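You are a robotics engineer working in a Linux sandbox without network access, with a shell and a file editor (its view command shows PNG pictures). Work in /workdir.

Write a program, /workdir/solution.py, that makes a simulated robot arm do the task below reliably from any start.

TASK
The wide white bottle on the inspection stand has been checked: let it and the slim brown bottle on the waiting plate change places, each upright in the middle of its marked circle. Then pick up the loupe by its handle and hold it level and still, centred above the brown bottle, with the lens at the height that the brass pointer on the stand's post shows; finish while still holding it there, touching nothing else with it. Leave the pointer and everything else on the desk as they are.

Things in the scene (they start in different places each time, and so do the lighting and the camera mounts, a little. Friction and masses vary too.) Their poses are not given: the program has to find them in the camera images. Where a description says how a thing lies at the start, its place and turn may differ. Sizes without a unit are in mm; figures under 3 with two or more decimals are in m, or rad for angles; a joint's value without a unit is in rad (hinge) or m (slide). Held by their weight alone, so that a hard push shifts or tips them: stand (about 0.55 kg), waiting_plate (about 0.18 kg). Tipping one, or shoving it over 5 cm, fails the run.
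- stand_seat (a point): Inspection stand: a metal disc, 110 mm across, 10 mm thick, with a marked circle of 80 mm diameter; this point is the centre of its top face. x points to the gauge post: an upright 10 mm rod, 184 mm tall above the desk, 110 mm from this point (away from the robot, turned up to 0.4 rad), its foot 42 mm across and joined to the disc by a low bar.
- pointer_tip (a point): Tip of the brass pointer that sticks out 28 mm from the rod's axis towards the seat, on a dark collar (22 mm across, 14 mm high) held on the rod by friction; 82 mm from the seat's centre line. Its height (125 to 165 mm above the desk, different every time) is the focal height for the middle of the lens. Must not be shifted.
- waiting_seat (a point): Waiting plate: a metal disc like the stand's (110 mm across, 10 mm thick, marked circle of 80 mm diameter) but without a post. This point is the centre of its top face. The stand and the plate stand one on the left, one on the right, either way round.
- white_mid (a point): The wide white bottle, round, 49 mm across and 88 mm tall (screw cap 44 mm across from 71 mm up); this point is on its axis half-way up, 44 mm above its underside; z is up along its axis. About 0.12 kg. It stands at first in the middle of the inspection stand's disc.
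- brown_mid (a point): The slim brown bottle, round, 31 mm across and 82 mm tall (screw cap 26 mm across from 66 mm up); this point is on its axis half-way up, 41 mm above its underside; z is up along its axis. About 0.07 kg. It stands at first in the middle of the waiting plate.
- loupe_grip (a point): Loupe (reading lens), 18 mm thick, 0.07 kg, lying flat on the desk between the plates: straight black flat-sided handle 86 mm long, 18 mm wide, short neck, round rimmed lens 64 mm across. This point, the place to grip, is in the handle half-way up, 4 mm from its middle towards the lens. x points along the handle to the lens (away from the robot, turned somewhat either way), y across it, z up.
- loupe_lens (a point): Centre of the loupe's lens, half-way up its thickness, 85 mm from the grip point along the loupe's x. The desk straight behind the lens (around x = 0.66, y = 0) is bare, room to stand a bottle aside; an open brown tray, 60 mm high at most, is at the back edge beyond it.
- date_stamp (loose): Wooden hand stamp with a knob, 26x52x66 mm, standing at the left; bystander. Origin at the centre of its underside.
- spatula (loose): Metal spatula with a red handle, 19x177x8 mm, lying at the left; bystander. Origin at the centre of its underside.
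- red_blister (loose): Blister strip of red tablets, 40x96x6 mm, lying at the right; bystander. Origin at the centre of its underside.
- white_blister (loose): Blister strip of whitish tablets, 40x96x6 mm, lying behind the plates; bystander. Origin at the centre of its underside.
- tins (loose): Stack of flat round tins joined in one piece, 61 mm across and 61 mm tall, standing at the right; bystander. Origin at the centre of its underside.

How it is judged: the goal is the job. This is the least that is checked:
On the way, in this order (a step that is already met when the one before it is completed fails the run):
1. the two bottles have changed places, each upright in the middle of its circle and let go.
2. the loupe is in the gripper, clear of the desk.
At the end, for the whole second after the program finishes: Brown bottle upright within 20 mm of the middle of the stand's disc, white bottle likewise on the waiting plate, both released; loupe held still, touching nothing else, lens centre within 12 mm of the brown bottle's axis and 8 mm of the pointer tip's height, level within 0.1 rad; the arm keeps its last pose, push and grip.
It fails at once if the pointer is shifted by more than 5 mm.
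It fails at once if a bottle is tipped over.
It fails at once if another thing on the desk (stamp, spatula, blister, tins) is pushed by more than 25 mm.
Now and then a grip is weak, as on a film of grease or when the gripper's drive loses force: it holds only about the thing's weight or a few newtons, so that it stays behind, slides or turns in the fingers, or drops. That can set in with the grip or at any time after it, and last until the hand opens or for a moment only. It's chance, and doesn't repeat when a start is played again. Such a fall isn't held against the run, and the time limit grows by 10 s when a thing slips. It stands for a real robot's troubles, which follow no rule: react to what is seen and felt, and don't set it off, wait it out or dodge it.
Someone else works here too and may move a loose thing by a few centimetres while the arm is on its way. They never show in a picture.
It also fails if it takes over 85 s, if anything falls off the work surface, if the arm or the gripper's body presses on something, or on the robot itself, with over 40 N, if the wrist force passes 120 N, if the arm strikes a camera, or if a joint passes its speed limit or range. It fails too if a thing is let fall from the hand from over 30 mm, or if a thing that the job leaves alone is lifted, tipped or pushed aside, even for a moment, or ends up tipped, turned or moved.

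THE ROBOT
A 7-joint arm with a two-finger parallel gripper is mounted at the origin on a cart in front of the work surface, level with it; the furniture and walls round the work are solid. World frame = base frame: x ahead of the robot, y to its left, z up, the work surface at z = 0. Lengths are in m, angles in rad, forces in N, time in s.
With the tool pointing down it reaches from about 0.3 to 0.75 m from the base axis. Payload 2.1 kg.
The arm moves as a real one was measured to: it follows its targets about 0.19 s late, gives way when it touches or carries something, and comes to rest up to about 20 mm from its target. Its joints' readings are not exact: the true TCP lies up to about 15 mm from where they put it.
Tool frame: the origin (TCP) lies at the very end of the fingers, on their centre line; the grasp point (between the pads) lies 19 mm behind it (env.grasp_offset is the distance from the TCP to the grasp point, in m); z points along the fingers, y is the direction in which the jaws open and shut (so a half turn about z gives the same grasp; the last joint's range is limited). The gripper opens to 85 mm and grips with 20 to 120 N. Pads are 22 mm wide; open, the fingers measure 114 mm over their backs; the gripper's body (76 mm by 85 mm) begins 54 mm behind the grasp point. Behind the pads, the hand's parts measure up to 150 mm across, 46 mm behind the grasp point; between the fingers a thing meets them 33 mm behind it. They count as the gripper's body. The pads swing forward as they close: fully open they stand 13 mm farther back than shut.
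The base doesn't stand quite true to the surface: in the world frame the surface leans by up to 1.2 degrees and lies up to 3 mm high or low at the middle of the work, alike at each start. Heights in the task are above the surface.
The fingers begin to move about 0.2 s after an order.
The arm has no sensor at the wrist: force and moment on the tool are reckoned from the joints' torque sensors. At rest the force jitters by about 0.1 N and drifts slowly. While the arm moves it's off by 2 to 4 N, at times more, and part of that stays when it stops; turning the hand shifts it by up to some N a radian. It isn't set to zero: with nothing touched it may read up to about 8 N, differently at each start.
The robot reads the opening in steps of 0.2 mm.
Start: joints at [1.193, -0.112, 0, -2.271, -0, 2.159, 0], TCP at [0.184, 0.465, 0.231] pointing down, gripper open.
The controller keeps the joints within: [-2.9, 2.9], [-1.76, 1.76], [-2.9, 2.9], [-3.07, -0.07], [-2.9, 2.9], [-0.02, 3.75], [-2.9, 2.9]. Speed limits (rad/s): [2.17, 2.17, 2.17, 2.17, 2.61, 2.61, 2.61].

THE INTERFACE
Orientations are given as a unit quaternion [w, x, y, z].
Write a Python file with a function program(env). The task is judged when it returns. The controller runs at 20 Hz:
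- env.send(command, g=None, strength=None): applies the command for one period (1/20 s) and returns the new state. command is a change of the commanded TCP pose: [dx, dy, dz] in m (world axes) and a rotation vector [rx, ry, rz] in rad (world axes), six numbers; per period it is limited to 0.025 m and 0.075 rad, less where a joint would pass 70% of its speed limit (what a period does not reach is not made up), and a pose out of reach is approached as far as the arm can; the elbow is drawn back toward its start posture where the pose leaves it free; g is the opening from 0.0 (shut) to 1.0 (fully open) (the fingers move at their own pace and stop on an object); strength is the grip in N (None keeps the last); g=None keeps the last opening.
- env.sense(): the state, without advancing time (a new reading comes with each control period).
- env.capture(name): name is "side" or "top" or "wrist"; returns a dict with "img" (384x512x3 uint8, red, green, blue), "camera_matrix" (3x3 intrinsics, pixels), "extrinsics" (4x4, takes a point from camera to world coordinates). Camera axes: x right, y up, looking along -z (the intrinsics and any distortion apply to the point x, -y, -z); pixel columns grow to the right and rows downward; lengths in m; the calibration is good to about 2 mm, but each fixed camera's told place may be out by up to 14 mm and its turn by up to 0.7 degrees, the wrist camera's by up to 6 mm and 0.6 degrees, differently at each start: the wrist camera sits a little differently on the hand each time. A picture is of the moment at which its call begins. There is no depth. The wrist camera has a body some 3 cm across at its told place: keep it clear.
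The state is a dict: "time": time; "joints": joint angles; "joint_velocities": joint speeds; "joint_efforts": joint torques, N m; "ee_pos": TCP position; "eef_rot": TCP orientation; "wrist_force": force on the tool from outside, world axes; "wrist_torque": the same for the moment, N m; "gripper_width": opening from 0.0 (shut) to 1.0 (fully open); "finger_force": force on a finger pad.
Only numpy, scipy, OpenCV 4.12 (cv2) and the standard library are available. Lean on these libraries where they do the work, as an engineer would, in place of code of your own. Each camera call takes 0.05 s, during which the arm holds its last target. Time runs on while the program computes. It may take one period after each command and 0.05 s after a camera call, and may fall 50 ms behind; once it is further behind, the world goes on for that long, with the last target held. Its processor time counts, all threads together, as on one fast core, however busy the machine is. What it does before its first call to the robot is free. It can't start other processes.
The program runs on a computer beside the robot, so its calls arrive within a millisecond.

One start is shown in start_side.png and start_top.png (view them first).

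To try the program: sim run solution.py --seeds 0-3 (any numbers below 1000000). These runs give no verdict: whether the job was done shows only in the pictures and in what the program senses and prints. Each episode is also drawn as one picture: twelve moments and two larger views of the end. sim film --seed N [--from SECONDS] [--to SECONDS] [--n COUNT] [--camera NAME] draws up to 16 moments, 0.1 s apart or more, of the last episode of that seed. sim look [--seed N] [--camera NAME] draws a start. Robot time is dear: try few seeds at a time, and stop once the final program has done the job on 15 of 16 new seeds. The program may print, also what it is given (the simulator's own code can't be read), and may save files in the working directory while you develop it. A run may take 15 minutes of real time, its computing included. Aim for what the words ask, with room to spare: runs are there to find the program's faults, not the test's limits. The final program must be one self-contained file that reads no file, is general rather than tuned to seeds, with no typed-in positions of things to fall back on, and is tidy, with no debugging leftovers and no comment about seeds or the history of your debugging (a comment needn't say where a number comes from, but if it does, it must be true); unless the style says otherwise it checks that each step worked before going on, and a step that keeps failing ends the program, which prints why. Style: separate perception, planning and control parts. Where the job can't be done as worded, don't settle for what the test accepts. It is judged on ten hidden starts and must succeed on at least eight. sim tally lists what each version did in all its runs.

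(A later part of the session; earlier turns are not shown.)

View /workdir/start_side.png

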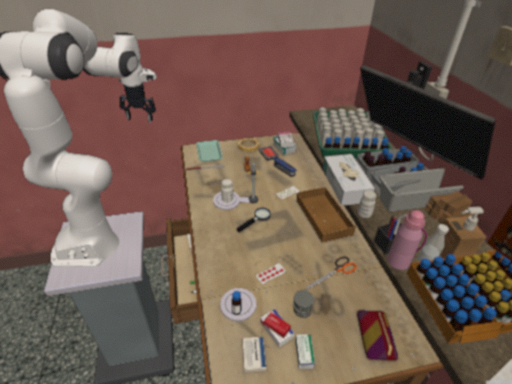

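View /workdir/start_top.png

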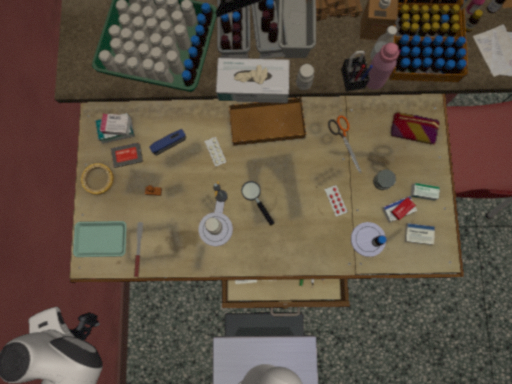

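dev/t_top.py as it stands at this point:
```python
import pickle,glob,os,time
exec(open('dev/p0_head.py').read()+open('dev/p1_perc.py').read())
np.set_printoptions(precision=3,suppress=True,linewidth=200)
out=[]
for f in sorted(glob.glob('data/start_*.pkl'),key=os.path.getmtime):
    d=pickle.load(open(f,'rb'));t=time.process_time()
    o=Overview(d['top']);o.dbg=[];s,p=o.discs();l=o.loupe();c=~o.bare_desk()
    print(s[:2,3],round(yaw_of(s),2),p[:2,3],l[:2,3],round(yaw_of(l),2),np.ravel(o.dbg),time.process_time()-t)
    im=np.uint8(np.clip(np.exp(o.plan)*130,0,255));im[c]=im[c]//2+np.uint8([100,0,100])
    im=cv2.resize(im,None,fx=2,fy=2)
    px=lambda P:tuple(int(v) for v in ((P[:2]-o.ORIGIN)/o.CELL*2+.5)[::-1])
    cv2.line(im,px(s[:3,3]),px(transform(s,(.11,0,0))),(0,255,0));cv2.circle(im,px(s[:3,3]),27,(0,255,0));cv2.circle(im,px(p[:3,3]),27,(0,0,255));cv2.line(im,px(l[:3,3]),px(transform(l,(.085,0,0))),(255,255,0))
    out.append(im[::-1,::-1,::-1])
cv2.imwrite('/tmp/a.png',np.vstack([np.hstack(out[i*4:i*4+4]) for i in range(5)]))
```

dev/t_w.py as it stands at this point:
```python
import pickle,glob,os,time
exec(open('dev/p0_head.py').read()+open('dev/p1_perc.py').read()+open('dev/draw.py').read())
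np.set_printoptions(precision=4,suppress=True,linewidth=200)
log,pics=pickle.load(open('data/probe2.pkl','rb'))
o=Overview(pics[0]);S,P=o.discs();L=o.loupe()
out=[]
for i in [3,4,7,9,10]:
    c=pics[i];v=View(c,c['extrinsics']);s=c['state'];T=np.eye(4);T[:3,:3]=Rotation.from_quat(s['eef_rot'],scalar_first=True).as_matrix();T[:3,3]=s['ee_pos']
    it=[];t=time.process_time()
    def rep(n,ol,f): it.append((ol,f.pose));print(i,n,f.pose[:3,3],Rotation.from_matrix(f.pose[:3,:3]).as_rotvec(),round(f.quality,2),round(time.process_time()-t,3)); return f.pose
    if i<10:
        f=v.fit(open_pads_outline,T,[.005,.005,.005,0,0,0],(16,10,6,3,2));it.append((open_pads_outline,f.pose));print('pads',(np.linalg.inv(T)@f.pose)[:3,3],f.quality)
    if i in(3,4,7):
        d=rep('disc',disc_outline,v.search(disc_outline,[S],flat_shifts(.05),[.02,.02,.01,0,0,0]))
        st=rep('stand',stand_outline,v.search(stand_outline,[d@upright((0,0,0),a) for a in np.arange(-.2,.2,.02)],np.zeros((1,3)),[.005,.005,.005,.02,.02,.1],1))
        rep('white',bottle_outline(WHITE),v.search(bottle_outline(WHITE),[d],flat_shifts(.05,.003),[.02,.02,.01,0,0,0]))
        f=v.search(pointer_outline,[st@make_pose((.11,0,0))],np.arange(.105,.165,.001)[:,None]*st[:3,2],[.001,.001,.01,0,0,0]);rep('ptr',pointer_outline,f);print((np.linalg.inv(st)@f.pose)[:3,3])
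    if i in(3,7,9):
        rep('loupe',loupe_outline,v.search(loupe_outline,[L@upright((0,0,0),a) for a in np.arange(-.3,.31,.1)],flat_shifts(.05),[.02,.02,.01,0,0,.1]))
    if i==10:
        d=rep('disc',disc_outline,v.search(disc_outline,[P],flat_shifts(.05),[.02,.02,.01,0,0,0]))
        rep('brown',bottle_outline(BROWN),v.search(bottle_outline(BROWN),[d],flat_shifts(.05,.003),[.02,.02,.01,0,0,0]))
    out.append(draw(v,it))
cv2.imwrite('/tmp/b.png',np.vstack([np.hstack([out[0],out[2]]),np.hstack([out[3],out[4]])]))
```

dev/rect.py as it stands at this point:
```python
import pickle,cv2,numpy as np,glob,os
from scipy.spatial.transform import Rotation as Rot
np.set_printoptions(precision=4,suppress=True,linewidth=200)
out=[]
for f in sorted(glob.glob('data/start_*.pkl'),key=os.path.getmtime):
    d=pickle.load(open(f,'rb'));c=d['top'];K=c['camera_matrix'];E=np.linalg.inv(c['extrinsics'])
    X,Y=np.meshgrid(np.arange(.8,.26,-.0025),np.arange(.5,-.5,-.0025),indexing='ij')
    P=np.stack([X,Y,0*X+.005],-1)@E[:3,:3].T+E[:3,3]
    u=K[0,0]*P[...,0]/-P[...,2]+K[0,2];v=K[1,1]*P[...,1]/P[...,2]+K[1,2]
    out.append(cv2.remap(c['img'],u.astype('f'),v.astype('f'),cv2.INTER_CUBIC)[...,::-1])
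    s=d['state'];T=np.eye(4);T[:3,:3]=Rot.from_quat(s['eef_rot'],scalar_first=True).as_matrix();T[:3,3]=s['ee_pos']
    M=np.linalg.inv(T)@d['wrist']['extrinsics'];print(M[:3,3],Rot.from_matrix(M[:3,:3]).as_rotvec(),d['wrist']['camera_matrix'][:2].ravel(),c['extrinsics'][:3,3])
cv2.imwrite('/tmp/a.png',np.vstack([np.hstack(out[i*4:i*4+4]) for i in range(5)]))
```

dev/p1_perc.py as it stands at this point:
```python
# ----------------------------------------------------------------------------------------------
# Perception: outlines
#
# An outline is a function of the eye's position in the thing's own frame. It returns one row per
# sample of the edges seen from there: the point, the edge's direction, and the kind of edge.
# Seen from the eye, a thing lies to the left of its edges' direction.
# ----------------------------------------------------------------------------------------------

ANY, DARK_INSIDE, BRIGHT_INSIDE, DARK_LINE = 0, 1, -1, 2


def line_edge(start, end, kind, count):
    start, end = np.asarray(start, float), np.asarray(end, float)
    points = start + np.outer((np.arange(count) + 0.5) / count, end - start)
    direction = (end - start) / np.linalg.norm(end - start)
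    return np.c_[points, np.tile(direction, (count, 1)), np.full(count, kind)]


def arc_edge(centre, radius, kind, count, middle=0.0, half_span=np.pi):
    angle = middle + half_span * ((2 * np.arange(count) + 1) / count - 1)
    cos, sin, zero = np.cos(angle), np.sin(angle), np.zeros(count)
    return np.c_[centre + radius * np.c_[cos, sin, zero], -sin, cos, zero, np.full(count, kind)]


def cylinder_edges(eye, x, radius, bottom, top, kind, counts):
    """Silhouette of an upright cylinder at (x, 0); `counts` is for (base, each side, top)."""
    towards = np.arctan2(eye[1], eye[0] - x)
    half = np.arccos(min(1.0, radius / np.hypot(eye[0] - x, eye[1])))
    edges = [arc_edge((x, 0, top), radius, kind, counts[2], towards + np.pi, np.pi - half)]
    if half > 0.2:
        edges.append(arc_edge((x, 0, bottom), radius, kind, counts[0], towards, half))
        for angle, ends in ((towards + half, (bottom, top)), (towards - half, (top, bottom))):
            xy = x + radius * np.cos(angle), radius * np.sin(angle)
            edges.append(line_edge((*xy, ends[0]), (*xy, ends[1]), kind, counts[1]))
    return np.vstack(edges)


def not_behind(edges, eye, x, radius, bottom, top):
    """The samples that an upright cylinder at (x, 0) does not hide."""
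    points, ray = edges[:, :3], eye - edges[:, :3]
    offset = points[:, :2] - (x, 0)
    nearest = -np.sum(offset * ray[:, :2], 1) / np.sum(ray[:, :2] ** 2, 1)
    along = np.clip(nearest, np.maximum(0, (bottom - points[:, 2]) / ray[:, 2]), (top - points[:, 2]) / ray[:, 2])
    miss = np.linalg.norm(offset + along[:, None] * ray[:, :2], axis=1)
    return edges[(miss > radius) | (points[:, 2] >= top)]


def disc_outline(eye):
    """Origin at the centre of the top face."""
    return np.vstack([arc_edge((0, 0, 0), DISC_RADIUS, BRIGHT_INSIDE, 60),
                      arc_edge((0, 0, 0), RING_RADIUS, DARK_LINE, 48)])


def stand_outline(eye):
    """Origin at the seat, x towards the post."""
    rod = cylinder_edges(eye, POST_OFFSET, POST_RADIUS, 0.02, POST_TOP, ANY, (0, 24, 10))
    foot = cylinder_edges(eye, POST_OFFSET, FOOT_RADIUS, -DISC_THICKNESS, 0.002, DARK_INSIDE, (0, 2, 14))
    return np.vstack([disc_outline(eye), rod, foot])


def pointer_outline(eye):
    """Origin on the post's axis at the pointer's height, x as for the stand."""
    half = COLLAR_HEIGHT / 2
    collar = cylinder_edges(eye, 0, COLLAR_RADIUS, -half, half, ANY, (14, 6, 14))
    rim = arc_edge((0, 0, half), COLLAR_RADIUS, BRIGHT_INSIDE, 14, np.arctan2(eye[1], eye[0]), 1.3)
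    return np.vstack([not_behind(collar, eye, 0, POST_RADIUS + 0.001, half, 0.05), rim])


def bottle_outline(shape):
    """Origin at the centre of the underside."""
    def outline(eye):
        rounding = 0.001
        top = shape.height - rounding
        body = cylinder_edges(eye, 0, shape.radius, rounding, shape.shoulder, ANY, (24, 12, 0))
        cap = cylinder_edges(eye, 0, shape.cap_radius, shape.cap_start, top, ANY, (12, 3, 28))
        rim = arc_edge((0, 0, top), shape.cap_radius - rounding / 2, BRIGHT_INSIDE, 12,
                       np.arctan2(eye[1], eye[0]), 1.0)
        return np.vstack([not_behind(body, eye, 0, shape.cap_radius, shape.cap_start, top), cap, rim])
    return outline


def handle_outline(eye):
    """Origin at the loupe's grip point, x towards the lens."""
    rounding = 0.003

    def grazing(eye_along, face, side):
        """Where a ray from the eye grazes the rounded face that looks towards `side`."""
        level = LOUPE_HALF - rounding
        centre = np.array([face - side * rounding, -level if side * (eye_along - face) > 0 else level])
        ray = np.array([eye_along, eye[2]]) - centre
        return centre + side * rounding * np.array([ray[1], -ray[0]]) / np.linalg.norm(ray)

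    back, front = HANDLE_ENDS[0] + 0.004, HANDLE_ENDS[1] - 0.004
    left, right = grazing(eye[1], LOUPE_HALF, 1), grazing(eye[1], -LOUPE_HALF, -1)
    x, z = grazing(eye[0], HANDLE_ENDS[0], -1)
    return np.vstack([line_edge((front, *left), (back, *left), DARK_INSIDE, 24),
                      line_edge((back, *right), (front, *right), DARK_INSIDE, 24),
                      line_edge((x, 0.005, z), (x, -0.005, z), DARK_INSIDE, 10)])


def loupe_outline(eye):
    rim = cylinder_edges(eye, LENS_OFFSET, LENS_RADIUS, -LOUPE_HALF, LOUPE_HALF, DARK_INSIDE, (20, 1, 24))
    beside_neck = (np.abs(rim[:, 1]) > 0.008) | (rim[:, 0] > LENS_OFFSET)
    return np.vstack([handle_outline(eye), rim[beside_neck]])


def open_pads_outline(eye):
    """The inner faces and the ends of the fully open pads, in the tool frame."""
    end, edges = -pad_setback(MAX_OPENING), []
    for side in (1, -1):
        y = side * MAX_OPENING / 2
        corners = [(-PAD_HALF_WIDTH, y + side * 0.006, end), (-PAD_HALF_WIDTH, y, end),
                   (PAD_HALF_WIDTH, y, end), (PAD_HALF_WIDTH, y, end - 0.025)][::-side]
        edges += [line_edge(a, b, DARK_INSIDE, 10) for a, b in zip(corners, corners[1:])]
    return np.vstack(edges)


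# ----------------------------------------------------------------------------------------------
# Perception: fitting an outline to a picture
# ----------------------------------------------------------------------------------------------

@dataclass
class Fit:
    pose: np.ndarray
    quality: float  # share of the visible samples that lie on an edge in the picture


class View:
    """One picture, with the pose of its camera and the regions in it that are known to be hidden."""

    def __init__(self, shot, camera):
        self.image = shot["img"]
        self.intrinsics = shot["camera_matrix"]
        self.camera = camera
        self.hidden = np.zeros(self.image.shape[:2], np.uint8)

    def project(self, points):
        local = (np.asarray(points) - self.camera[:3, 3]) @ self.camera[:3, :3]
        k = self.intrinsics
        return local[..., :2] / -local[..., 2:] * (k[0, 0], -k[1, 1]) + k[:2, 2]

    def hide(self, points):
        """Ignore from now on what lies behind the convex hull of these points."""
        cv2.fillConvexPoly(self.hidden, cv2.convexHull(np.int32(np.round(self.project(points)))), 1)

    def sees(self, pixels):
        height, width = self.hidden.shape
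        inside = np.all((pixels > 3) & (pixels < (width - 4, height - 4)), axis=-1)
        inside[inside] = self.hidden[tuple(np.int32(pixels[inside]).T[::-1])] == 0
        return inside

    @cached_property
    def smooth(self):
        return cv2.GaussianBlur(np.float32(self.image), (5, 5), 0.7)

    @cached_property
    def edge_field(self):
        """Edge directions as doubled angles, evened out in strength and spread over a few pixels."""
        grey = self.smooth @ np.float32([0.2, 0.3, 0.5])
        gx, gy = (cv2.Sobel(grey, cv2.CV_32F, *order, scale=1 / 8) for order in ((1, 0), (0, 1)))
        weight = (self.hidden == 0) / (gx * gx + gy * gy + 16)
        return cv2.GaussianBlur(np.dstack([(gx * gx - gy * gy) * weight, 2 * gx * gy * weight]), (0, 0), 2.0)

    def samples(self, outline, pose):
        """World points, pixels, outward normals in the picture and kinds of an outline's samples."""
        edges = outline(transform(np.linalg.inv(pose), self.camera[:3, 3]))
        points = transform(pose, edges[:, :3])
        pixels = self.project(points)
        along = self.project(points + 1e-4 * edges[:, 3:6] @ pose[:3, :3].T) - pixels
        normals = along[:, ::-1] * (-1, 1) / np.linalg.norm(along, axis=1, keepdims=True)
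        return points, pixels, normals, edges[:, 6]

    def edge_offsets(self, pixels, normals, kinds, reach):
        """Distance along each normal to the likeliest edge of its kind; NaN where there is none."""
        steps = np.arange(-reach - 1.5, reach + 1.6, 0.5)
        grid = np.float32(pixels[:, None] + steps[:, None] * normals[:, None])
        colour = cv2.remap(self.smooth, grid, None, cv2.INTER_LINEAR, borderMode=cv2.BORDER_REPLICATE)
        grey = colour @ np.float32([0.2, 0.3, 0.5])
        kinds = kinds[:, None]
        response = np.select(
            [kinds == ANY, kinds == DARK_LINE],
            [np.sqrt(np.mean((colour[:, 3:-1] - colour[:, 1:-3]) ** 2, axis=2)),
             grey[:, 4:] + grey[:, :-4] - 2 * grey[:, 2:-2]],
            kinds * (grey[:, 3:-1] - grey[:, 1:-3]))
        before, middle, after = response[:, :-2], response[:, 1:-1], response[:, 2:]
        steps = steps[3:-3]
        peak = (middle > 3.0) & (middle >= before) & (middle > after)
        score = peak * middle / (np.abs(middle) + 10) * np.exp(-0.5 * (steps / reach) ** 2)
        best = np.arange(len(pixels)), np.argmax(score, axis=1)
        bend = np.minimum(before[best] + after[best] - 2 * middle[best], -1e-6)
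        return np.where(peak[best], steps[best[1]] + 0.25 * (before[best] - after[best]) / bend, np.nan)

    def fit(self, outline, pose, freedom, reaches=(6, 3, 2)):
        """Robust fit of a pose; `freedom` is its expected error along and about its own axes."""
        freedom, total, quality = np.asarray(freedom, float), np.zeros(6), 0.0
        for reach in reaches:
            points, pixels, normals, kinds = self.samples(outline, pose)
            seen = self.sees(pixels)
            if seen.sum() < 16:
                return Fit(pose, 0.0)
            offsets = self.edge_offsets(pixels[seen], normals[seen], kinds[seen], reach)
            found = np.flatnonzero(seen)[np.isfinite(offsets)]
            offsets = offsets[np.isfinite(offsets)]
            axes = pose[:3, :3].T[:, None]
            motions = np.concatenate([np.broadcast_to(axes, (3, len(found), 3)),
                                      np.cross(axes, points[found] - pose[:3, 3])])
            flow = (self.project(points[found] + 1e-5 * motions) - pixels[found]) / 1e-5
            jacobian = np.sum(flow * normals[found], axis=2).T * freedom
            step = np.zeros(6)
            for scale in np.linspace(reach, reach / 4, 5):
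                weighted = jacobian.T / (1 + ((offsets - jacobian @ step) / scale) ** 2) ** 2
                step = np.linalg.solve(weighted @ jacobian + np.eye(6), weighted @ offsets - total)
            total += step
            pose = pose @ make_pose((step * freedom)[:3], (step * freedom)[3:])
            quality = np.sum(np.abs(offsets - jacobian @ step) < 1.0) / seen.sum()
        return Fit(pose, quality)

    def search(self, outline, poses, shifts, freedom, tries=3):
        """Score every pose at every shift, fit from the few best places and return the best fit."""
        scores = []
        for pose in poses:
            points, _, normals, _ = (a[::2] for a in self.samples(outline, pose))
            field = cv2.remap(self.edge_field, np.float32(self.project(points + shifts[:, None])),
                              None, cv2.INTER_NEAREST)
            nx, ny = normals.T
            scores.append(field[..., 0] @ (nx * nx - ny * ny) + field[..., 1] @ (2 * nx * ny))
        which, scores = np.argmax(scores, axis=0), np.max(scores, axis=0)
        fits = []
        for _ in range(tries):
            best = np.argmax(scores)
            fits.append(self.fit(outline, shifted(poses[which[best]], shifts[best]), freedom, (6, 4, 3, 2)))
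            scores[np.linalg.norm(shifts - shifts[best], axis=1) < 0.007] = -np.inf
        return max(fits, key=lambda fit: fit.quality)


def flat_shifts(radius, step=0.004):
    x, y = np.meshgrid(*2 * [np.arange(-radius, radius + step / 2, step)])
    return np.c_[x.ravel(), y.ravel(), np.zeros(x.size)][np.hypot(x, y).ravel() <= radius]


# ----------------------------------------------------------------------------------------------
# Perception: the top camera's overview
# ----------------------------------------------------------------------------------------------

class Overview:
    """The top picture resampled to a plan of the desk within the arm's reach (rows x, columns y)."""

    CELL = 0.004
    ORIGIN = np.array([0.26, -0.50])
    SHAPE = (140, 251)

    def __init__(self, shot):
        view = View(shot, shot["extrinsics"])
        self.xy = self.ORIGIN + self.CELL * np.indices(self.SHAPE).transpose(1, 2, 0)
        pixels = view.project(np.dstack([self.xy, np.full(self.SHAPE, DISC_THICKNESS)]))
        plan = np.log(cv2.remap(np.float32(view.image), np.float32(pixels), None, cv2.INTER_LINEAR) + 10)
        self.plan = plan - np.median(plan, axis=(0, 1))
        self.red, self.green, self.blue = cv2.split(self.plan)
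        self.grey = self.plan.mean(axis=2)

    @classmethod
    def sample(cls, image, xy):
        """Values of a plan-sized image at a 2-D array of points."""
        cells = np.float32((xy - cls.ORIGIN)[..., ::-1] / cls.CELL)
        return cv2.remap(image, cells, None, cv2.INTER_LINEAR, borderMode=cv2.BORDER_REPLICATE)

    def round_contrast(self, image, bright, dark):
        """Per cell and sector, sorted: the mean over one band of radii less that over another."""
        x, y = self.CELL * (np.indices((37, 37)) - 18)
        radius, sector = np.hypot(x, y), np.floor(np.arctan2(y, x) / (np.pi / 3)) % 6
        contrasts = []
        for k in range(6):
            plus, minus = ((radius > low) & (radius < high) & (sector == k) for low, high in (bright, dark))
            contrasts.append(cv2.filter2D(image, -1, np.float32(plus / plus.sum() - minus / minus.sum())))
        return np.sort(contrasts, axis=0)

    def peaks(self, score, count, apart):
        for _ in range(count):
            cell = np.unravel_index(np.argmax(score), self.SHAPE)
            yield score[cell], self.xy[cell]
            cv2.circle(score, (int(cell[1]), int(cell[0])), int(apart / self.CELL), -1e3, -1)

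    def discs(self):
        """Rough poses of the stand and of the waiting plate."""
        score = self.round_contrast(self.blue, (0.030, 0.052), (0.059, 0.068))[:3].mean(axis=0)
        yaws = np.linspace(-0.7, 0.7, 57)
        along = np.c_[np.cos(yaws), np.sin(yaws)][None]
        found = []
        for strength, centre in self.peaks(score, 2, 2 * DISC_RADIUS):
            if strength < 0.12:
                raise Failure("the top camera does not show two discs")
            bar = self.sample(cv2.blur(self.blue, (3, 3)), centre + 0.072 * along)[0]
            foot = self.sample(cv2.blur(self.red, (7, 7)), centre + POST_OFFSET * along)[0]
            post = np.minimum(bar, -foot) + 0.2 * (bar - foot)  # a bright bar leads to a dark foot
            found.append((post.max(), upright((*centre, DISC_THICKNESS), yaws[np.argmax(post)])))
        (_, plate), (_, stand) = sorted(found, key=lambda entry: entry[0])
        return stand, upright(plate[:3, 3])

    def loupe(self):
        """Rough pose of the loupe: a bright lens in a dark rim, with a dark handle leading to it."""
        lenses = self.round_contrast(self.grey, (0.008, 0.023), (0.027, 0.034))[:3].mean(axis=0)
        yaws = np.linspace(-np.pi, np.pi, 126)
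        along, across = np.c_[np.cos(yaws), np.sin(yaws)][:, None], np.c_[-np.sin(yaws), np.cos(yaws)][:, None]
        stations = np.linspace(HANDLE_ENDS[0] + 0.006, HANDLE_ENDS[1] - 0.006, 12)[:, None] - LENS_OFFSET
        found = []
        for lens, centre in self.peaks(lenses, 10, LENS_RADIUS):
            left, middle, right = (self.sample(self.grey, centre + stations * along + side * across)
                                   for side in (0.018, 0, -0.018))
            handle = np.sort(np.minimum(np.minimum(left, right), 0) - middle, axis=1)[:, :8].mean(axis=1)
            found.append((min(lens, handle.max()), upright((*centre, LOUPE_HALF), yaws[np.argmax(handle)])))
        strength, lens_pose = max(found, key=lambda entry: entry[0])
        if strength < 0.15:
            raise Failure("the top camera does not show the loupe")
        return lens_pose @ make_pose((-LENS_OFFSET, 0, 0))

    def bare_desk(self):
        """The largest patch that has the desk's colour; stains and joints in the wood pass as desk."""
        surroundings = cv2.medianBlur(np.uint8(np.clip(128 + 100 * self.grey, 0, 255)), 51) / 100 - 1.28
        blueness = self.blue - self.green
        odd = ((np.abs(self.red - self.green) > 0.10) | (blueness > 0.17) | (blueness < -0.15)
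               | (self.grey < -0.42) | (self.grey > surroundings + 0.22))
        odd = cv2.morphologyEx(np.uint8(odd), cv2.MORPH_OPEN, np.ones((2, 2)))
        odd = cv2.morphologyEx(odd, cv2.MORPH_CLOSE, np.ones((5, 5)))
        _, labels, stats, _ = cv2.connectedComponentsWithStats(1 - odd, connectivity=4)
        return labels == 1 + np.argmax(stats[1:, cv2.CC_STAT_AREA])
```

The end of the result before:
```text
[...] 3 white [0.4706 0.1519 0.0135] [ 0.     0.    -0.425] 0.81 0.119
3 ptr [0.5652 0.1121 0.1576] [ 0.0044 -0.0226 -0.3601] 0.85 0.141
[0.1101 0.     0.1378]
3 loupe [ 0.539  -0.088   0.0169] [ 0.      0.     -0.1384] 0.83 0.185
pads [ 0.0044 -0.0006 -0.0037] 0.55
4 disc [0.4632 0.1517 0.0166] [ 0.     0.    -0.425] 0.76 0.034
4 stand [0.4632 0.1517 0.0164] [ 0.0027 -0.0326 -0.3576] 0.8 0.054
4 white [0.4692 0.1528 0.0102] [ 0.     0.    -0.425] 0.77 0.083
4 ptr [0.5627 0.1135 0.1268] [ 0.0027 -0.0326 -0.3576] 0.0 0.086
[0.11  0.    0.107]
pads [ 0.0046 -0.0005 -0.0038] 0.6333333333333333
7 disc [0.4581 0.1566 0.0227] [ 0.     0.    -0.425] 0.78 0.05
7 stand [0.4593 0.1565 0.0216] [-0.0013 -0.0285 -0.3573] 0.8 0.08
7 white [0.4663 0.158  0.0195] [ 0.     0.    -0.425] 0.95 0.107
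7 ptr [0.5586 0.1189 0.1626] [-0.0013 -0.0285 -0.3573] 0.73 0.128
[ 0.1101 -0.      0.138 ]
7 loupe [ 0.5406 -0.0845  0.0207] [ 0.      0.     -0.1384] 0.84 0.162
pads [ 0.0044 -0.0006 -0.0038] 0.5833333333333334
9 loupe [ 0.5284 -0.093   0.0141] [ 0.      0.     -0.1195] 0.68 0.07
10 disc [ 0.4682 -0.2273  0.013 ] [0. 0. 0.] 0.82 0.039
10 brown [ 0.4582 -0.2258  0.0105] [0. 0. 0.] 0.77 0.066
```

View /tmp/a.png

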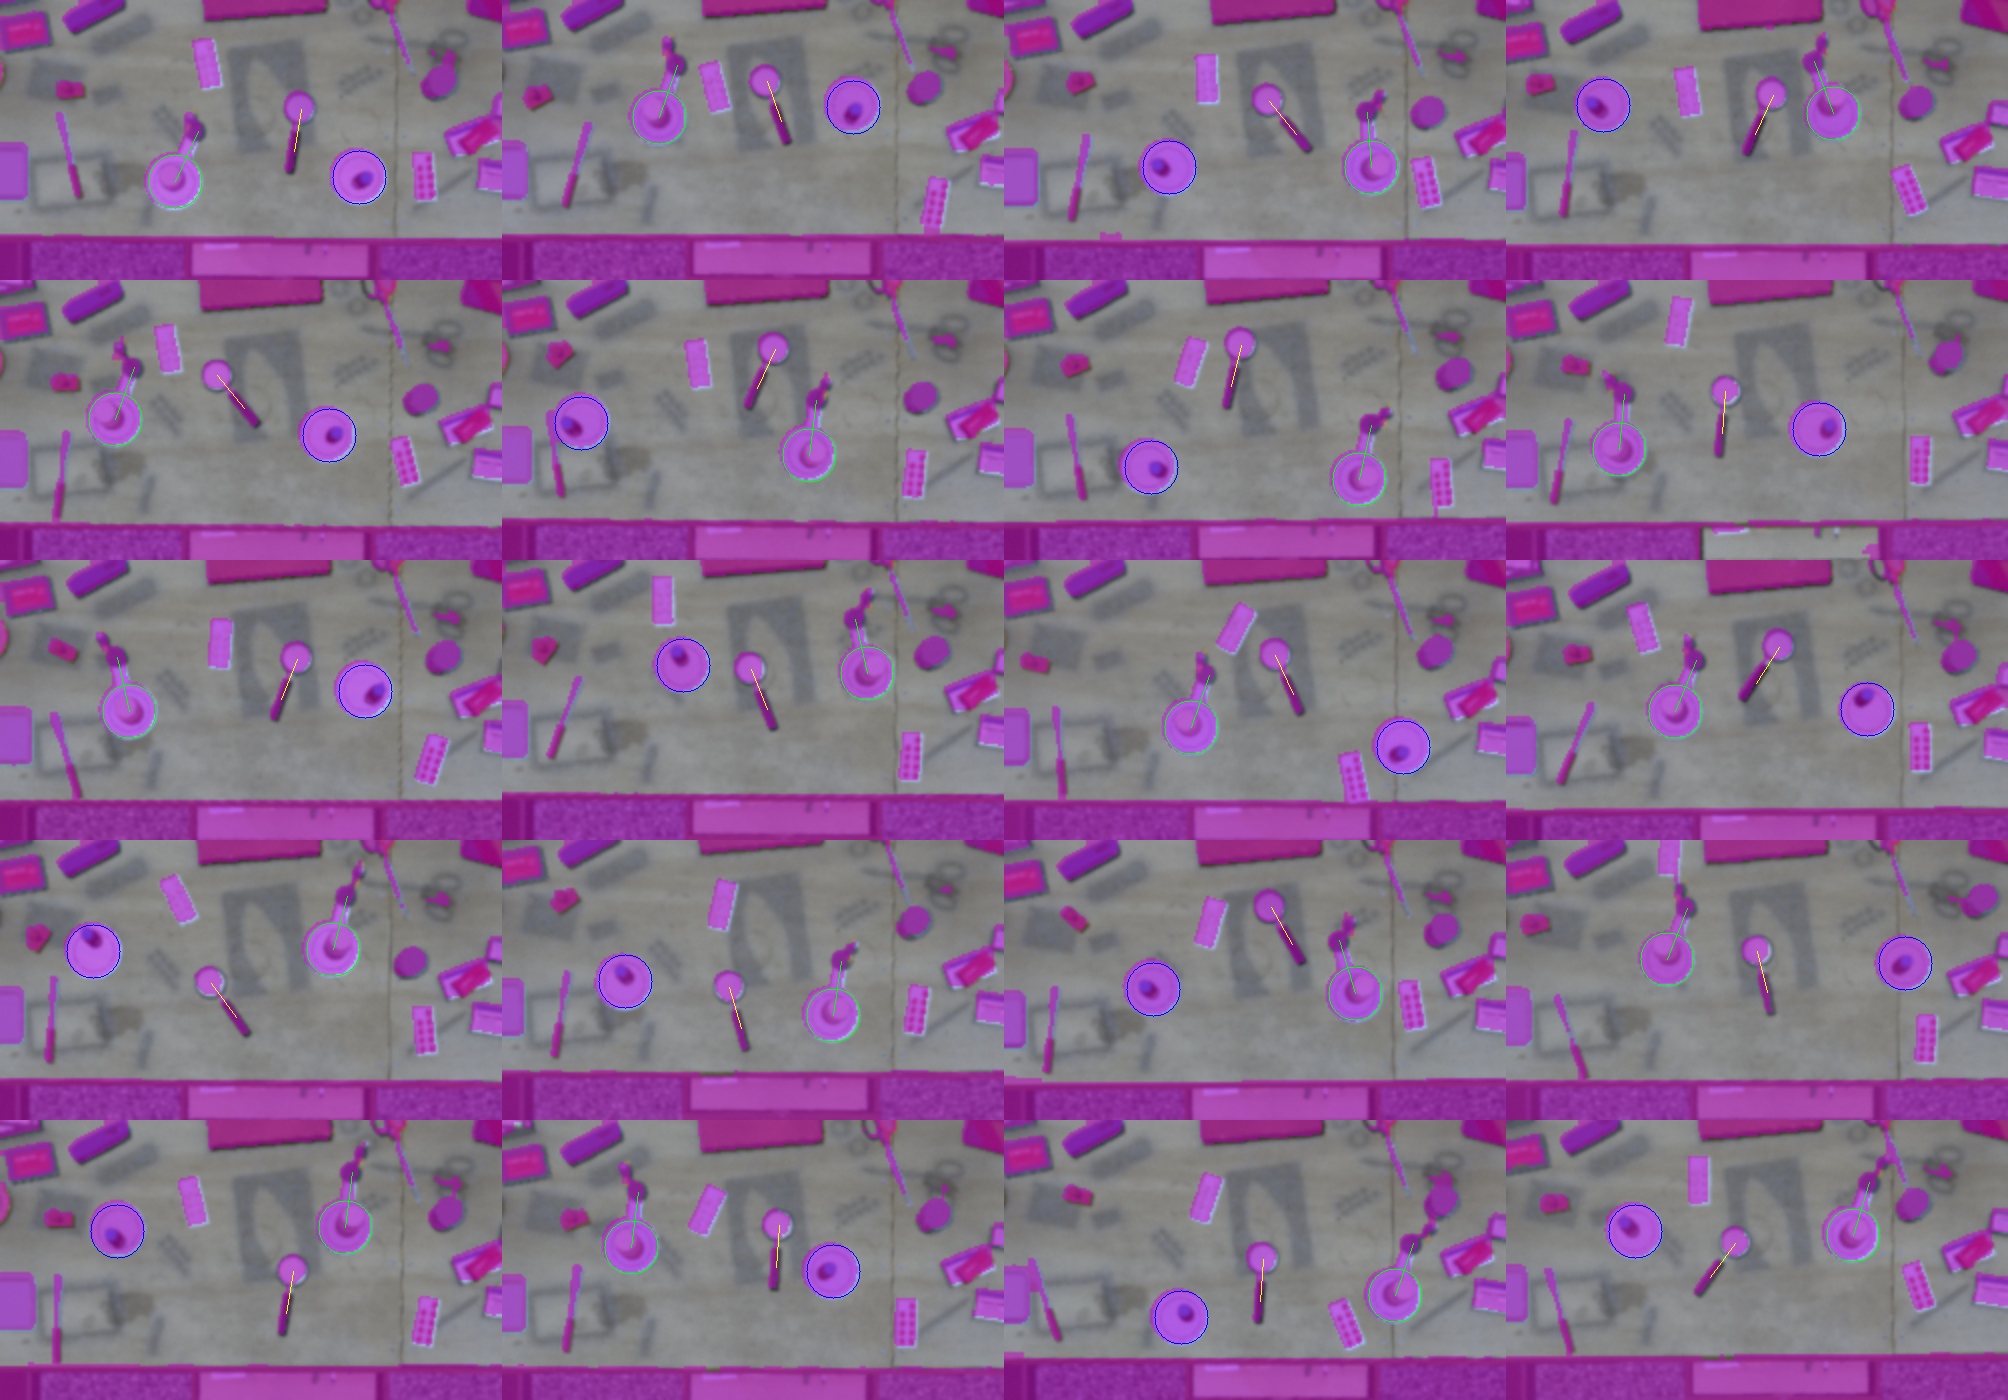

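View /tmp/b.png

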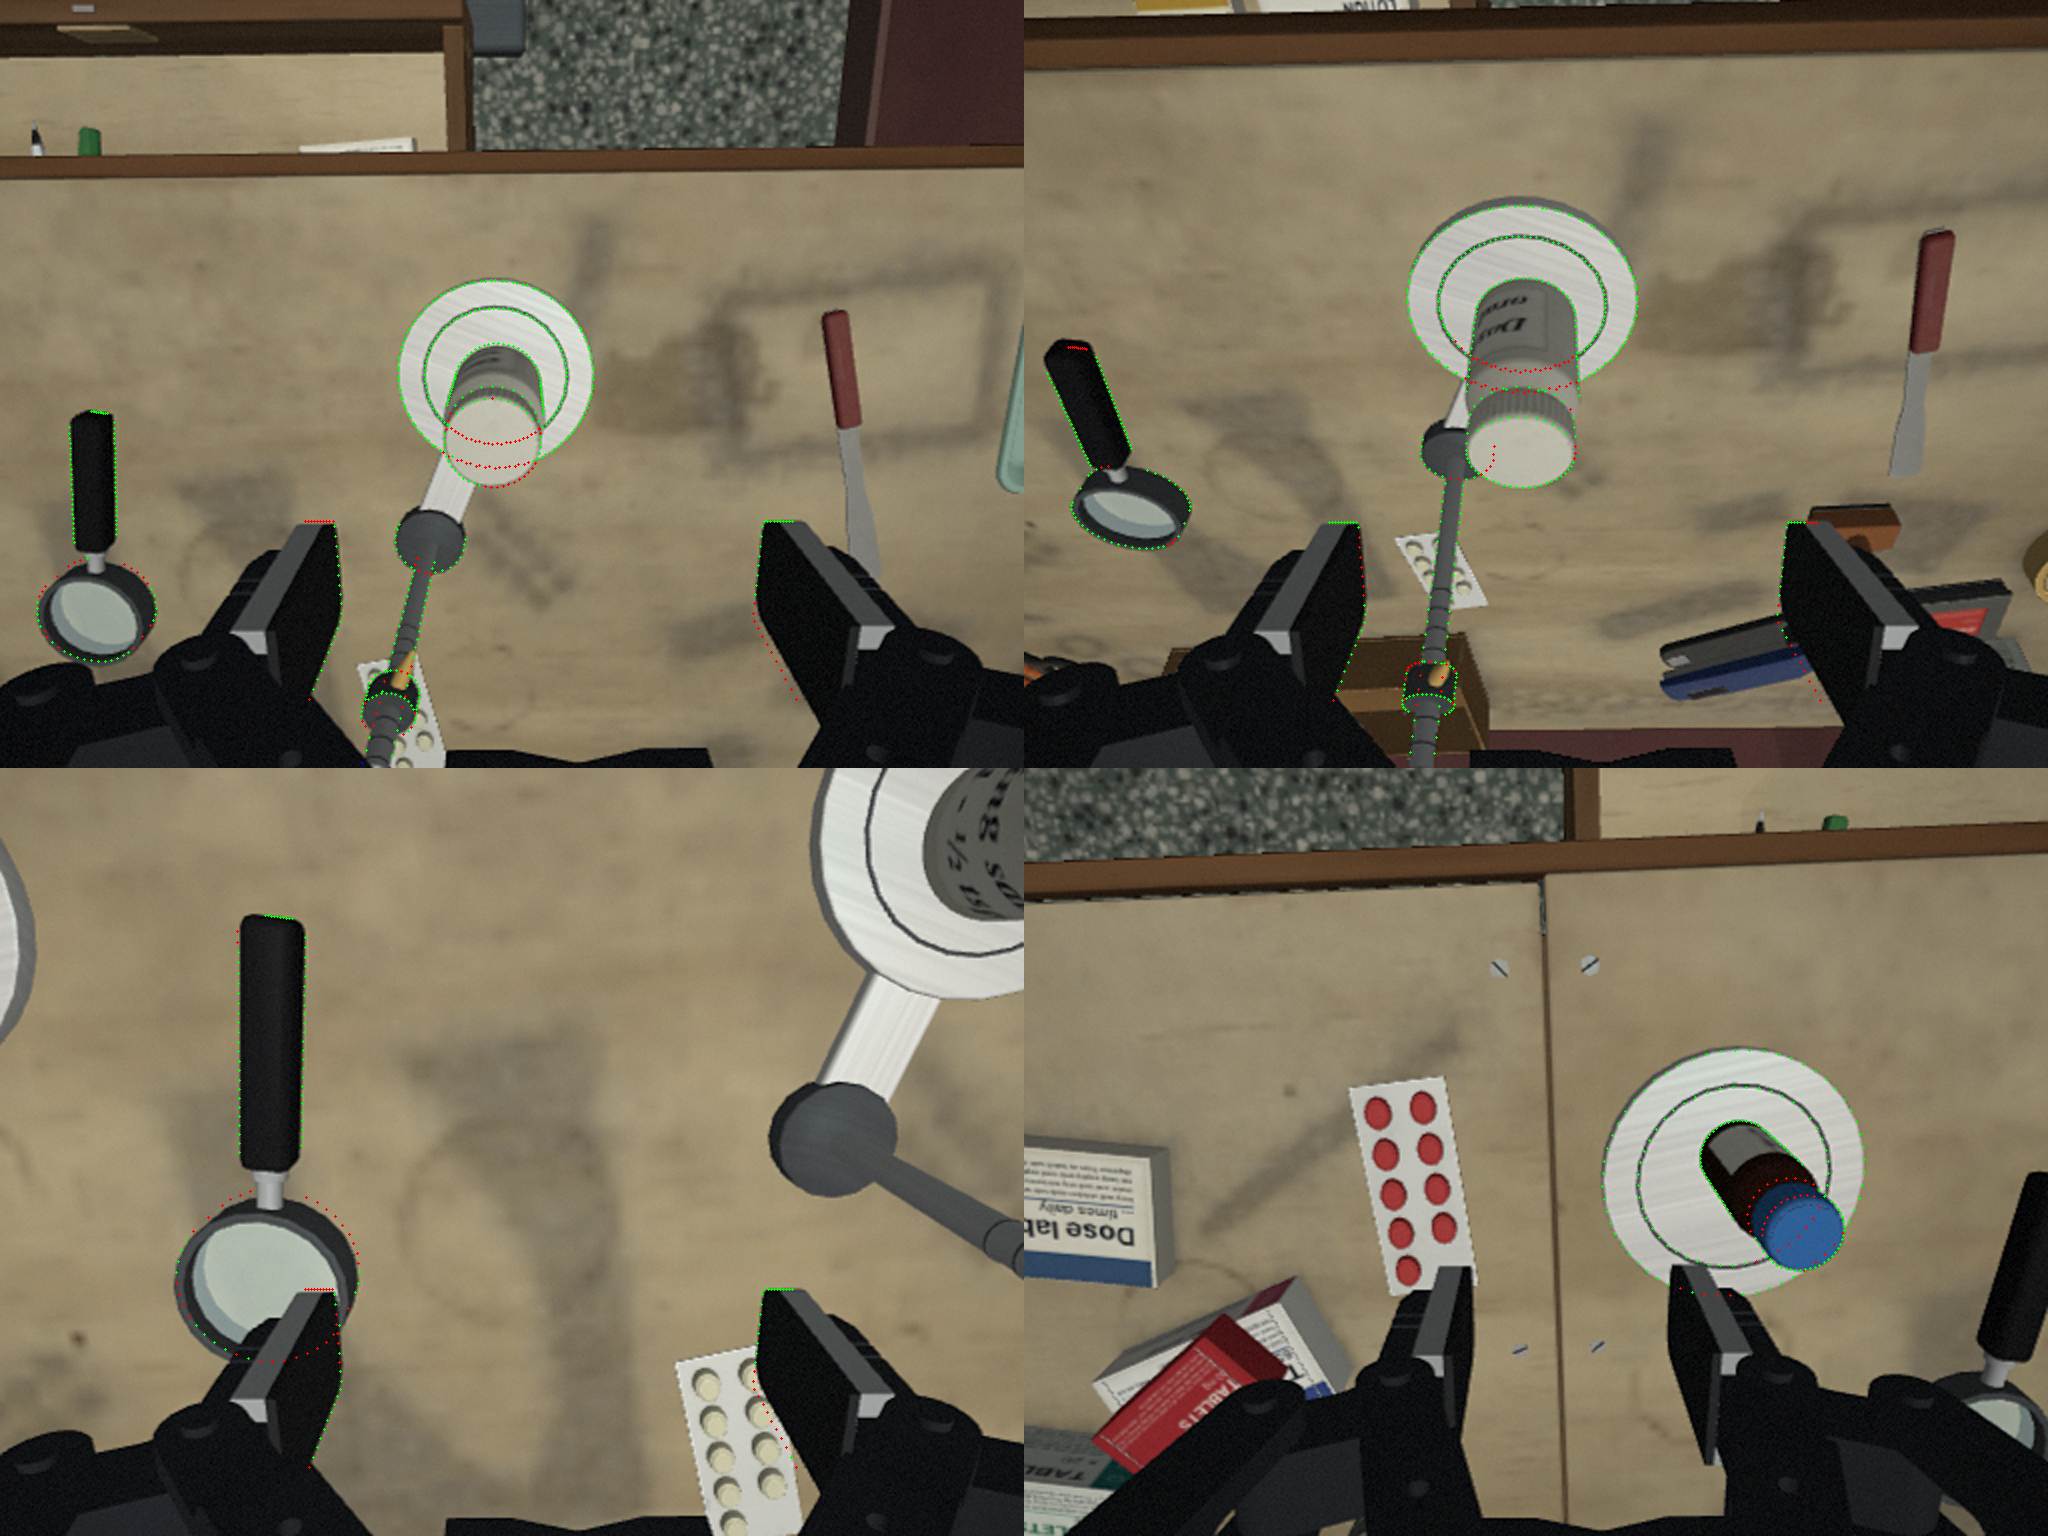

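```bash
cd /workdir; cat > dev/t_pad.py <<'E'
import pickle,glob,os,time
exec(open('dev/p0_head.py').read()+open('dev/p1_perc.py').read()+open('dev/draw.py').read())
np.set_printoptions(precision=2,suppress=True,linewidth=220)
def hand(s):
    T=np.eye(4);T[:3,:3]=Rotation.from_quat(s['eef_rot'],scalar_first=True).as_matrix();T[:3,3]=s['ee_pos'];return T
log,pics=pickle.load(open('data/probe2.pkl','rb'))
# straightness of the desk edge
for i,y0,y1 in((4,30,75),(9,0,0),(8,15,60)):
    if not y1: continue
    g=cv2.GaussianBlur(np.float32(pics[i]['img'][...,1]),(5,5),1)
    d=np.diff(g[y0:y1],axis=0);xs=np.arange(5,507);k=d[:,xs].argmax(0).clip(1,len(d)-2)
    a,b,c=d[k-1,xs],d[k,xs],d[k+1,xs];y=y0+k+.5*(a-c)/(a+c-2*b)
    p=np.polyfit((xs-256)/256,y,2);print('edge',p,np.std(y-np.polyval(p,(xs-256)/256)))
c=pics[4];v=View(c,c['extrinsics']);T=hand(c['state'])
f=v.fit(open_pads_outline,T,[.005,.005,.005,.005,.005,.005],(16,10,6,3,2,2));print((np.linalg.inv(T)@f.pose)[:3,3]*1e3,f.quality)
P,px,n,k=v.samples(open_pads_outline,f.pose);print(v.edge_offsets(px,n,k,4).reshape(-1,10))
im=draw(v,[(open_pads_outline,f.pose)],6)[1450:2304,600:2700]
cv2.imwrite('/tmp/a.png',im)
R=[]
for fn in sorted(glob.glob('data/start_*.pkl'),key=os.path.getmtime):
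    d=pickle.load(open(fn,'rb'));c=d['wrist'];v=View(c,c['extrinsics']);T=hand(d['state'])
    f=v.fit(open_pads_outline,T,[.005,.005,.005,.005,.005,.005],(20,14,10,6,3,2,2));M=np.linalg.inv(T)@f.pose
    R.append(np.r_[M[:3,3]*1e3,Rotation.from_matrix(M[:3,:3]).as_rotvec()*1e3,f.quality]);print(R[-1])
print(np.mean(R,0),np.std(R,0))
E
python3 dev/t_pad.py
```

View /tmp/a.png

```text
edge [  0.01 -11.14  57.84] 0.07186811793014784
edge [  2.   -10.2   23.65] 1.9870798775488674
[ 4.62 -0.57 -3.73] 0.7
[[  nan -0.92 -0.9  -0.81 -0.65 -0.89 -0.94 -1.03 -1.03 -1.13]
 [-0.82  0.33  0.98  0.85  1.01  1.03  0.72  1.04  1.01  0.69]
 [-0.23 -0.2  -0.19 -0.27 -0.33 -0.16 -0.13 -0.14 -0.11 -0.1 ]
 [ 0.87  0.89  0.91  0.78  0.04  0.08  0.1   0.09  0.06 -0.16]
 [-0.47 -0.1   0.22 -0.06  0.14 -0.18  0.15 -0.25 -1.2  -2.74]
 [-3.07 -3.11 -3.04 -3.48 -3.43 -3.47 -3.65 -3.65 -3.82 -4.03]]
[ 4.35 -0.72 -3.31  2.21  0.01  3.28  0.53]
[ 5.22 -0.03 -1.23 -2.17  0.2  -3.6   0.52]
[-0.92  0.81 -3.92 -1.55 -0.05 -1.37  0.6 ]
[ 3.71  4.87 -2.97 -1.55  0.06 -2.92  0.47]
[-0.17  1.14  2.75  1.86  0.18  2.74  0.53]
[-3.42 -0.77  0.36 -1.66  0.34 -2.74  0.43]
[-0.44  2.6  -2.93 -0.87 -0.12 -1.    0.62]
[ 1.47 -0.68 -6.06  0.58 -0.01  0.64  0.42]
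[ 2.36  2.86 -3.1  -2.16  0.17 -3.27  0.57]
[ 1.66 -1.42 -3.04 -0.15 -0.09 -0.02  0.45]
[ 3.01  4.74  1.28 -2.41 -0.1  -2.24  0.62]
[ 5.6  -1.03 -0.46 -1.33  0.07 -1.92  0.43]
[-0.79  1.88 -6.02  1.62  0.14  2.26  0.47]
[-0.28 -2.02 -4.12  1.35 -0.21  1.63  0.62]
[ 2.15 -0.42 -2.51 -0.76 -0.21 -0.8   0.62]
[ 0.65  6.39 -5.19 -0.13 -0.03  0.    0.52]
[ 4.02  1.61 -5.78 -1.66 -0.01 -2.28  0.58]
[-2.66  1.83 -5.32 -2.55  0.27 -3.79  0.48]
[ 4.42  0.01 -6.21 -0.52  0.13 -0.56  0.43]
[ 2.42  3.71 -2.46 -0.24 -0.01 -0.46  0.55]
[ 1.62  1.27 -3.01 -0.6   0.04 -0.82  0.52] [2.51 2.28 2.47 1.44 0.15 2.06 0.07]
```

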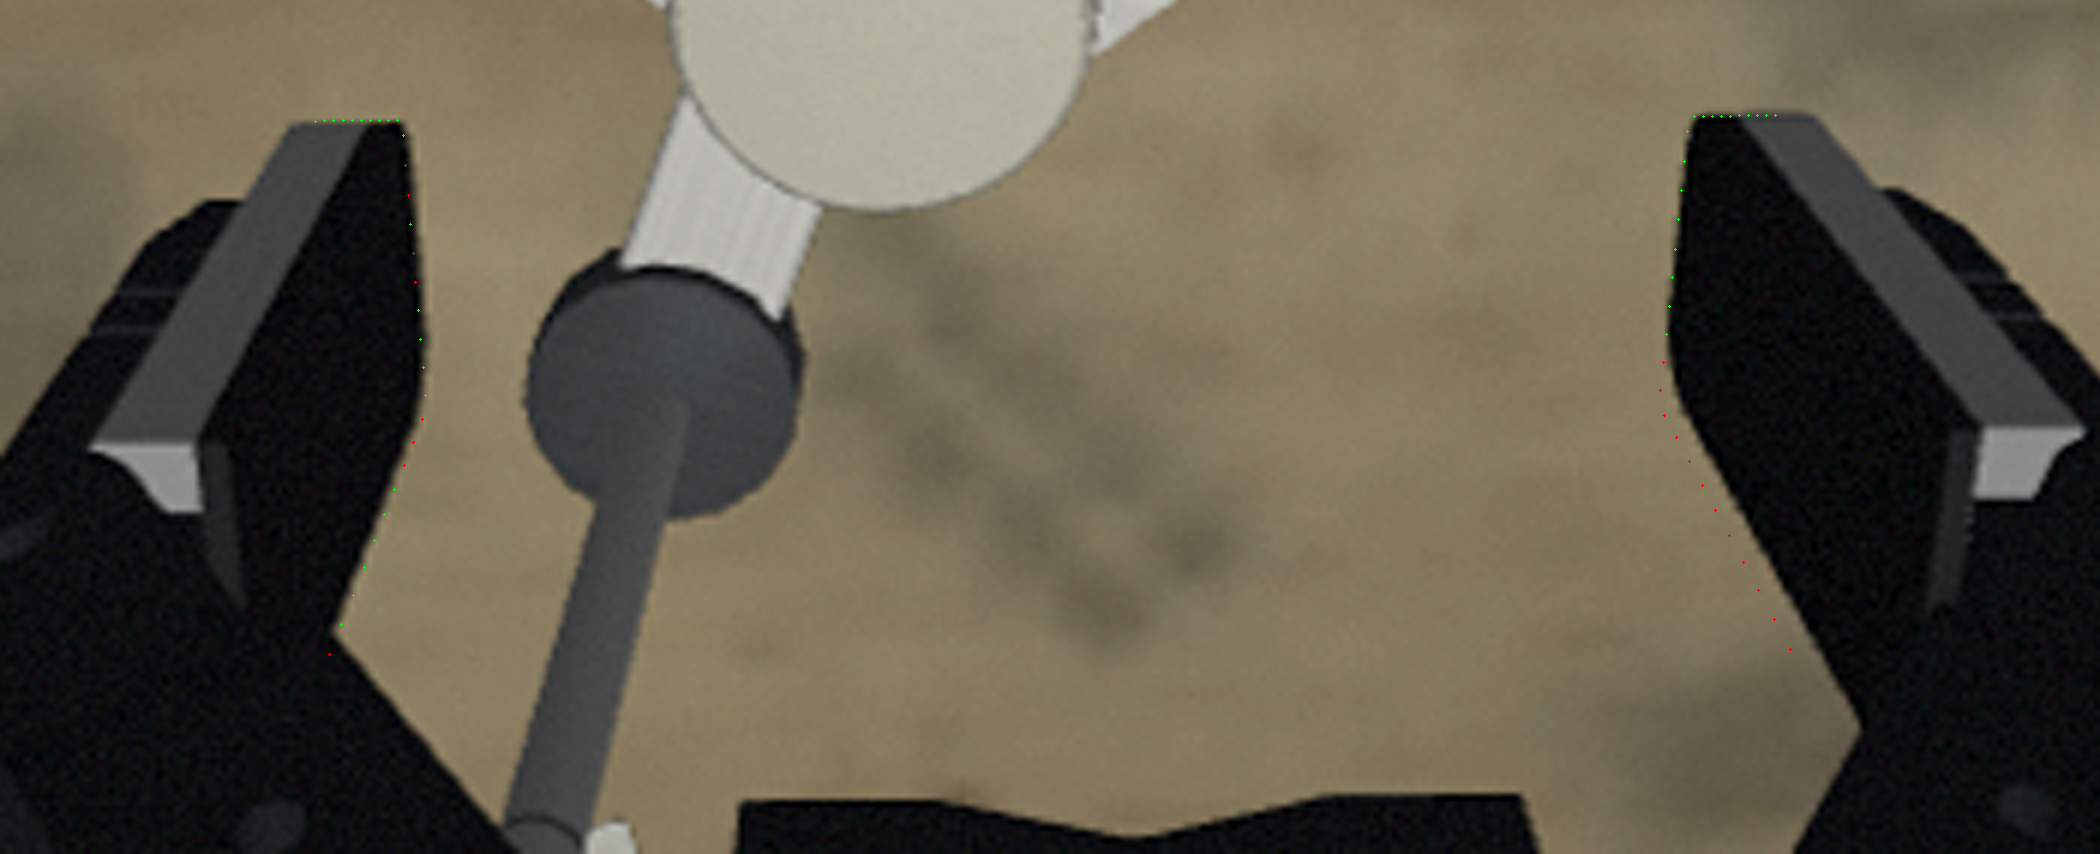

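```bash
cd /workdir; python3 - <<'E'
s=open('dev/p1_perc.py').read()
a=s.index('def open_pads_outline');b=s.index('# ------',a)
s=s[:a]+'''def open_pads_outline(eye):
    """The ends of the fully open pads, in the tool frame."""
    end, edges = -pad_setback(MAX_OPENING), []
    for side in (1, -1):
        y = side * MAX_OPENING / 2
        strokes = [[(-PAD_HALF_WIDTH, y + side * 0.007, end), (-PAD_HALF_WIDTH, y + side * 0.001, end)],
                   [(-0.009, y, end), (0.005, y, end)]]
        edges += [line_edge(*stroke[::-side], DARK_INSIDE, 12) for stroke in strokes]
    return np.vstack(edges)


'''+s[b:]
open('dev/p1_perc.py','w').write(s)
E
sed -i 's/reshape(-1,10)/reshape(-1,12)/; s/\[.005,.005,.005,.005,.005,.005\]/[.005,.005,.005,.002,0,.006]/' dev/t_pad.py; python3 dev/t_pad.py
```

```text
edge [  0.01 -11.14  57.84] 0.07186811793014784
edge [  2.   -10.2   23.65] 1.9870798775488674
[ 4.89 -0.81 -3.13] 1.0
[[-0.09 -0.12 -0.14 -0.17 -0.14 -0.06 -0.04 -0.05 -0.03 -0.03 -0.02 -0.04]
 [-0.04 -0.14 -0.27  0.04  0.06 -0.   -0.07  0.02 -0.    0.04  0.05 -0.27]
 [ 0.45  0.46  0.48  0.53  0.54  0.5  -0.01 -0.2  -0.09 -0.05 -0.06 -0.09]
 [-0.02 -0.13 -0.26  0.14  0.   -0.11  0.25  0.07 -0.05 -0.28  0.29  0.03]]
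[ 5.   -0.84 -3.04 -0.19  0.   -3.02  0.67]
[ 6.22  0.08 -0.74  0.16  0.    2.77  0.67]
[ 1.36  0.86 -3.86 -0.03 -0.   -0.7   0.65]
[ 4.02  5.   -2.37 -0.19  0.   -3.33  0.75]
[ 0.49  0.96  3.26 -0.16  0.   -2.78  0.65]
[-2.57 -0.53  1.25  0.15  0.    3.02  0.67]
[ 1.67  2.62 -2.82 -0.3   0.   -5.39  0.71]
[ 1.91 -0.79 -5.67 -0.15 -0.   -2.55  0.67]
[ 3.17  2.96 -2.76  0.37  0.    6.49  0.73]
[ 1.76 -1.42 -2.85  0.01  0.    0.24  0.67]
[ 5.07  4.78  1.46 -0.23  0.   -3.97  0.71]
[ 6.48 -0.78  0.43  0.07  0.    1.28  0.67]
[-0.17  1.48 -4.94  0.06 -0.    1.23  0.67]
[ 1.86 -2.09 -4.06  0.17  0.    2.97  0.67]
[ 4.25 -0.4  -2.36 -0.02 -0.   -0.33  0.65]
[-3.3   2.29  6.81  0.01  0.    0.42  0.29]
[ 4.79  1.95 -4.55 -0.03  0.   -0.48  0.85]
[-1.81  1.9  -5.13  0.29  0.    5.38  0.67]
[ 4.96  0.08 -5.58  0.07  0.    1.16  0.81]
[ 2.99  4.   -1.4   0.03  0.    0.55  0.85]
[ 2.41  1.11 -1.95  0.    0.    0.15  0.68] [2.76 2.   3.15 0.17 0.   3.01 0.11]
```

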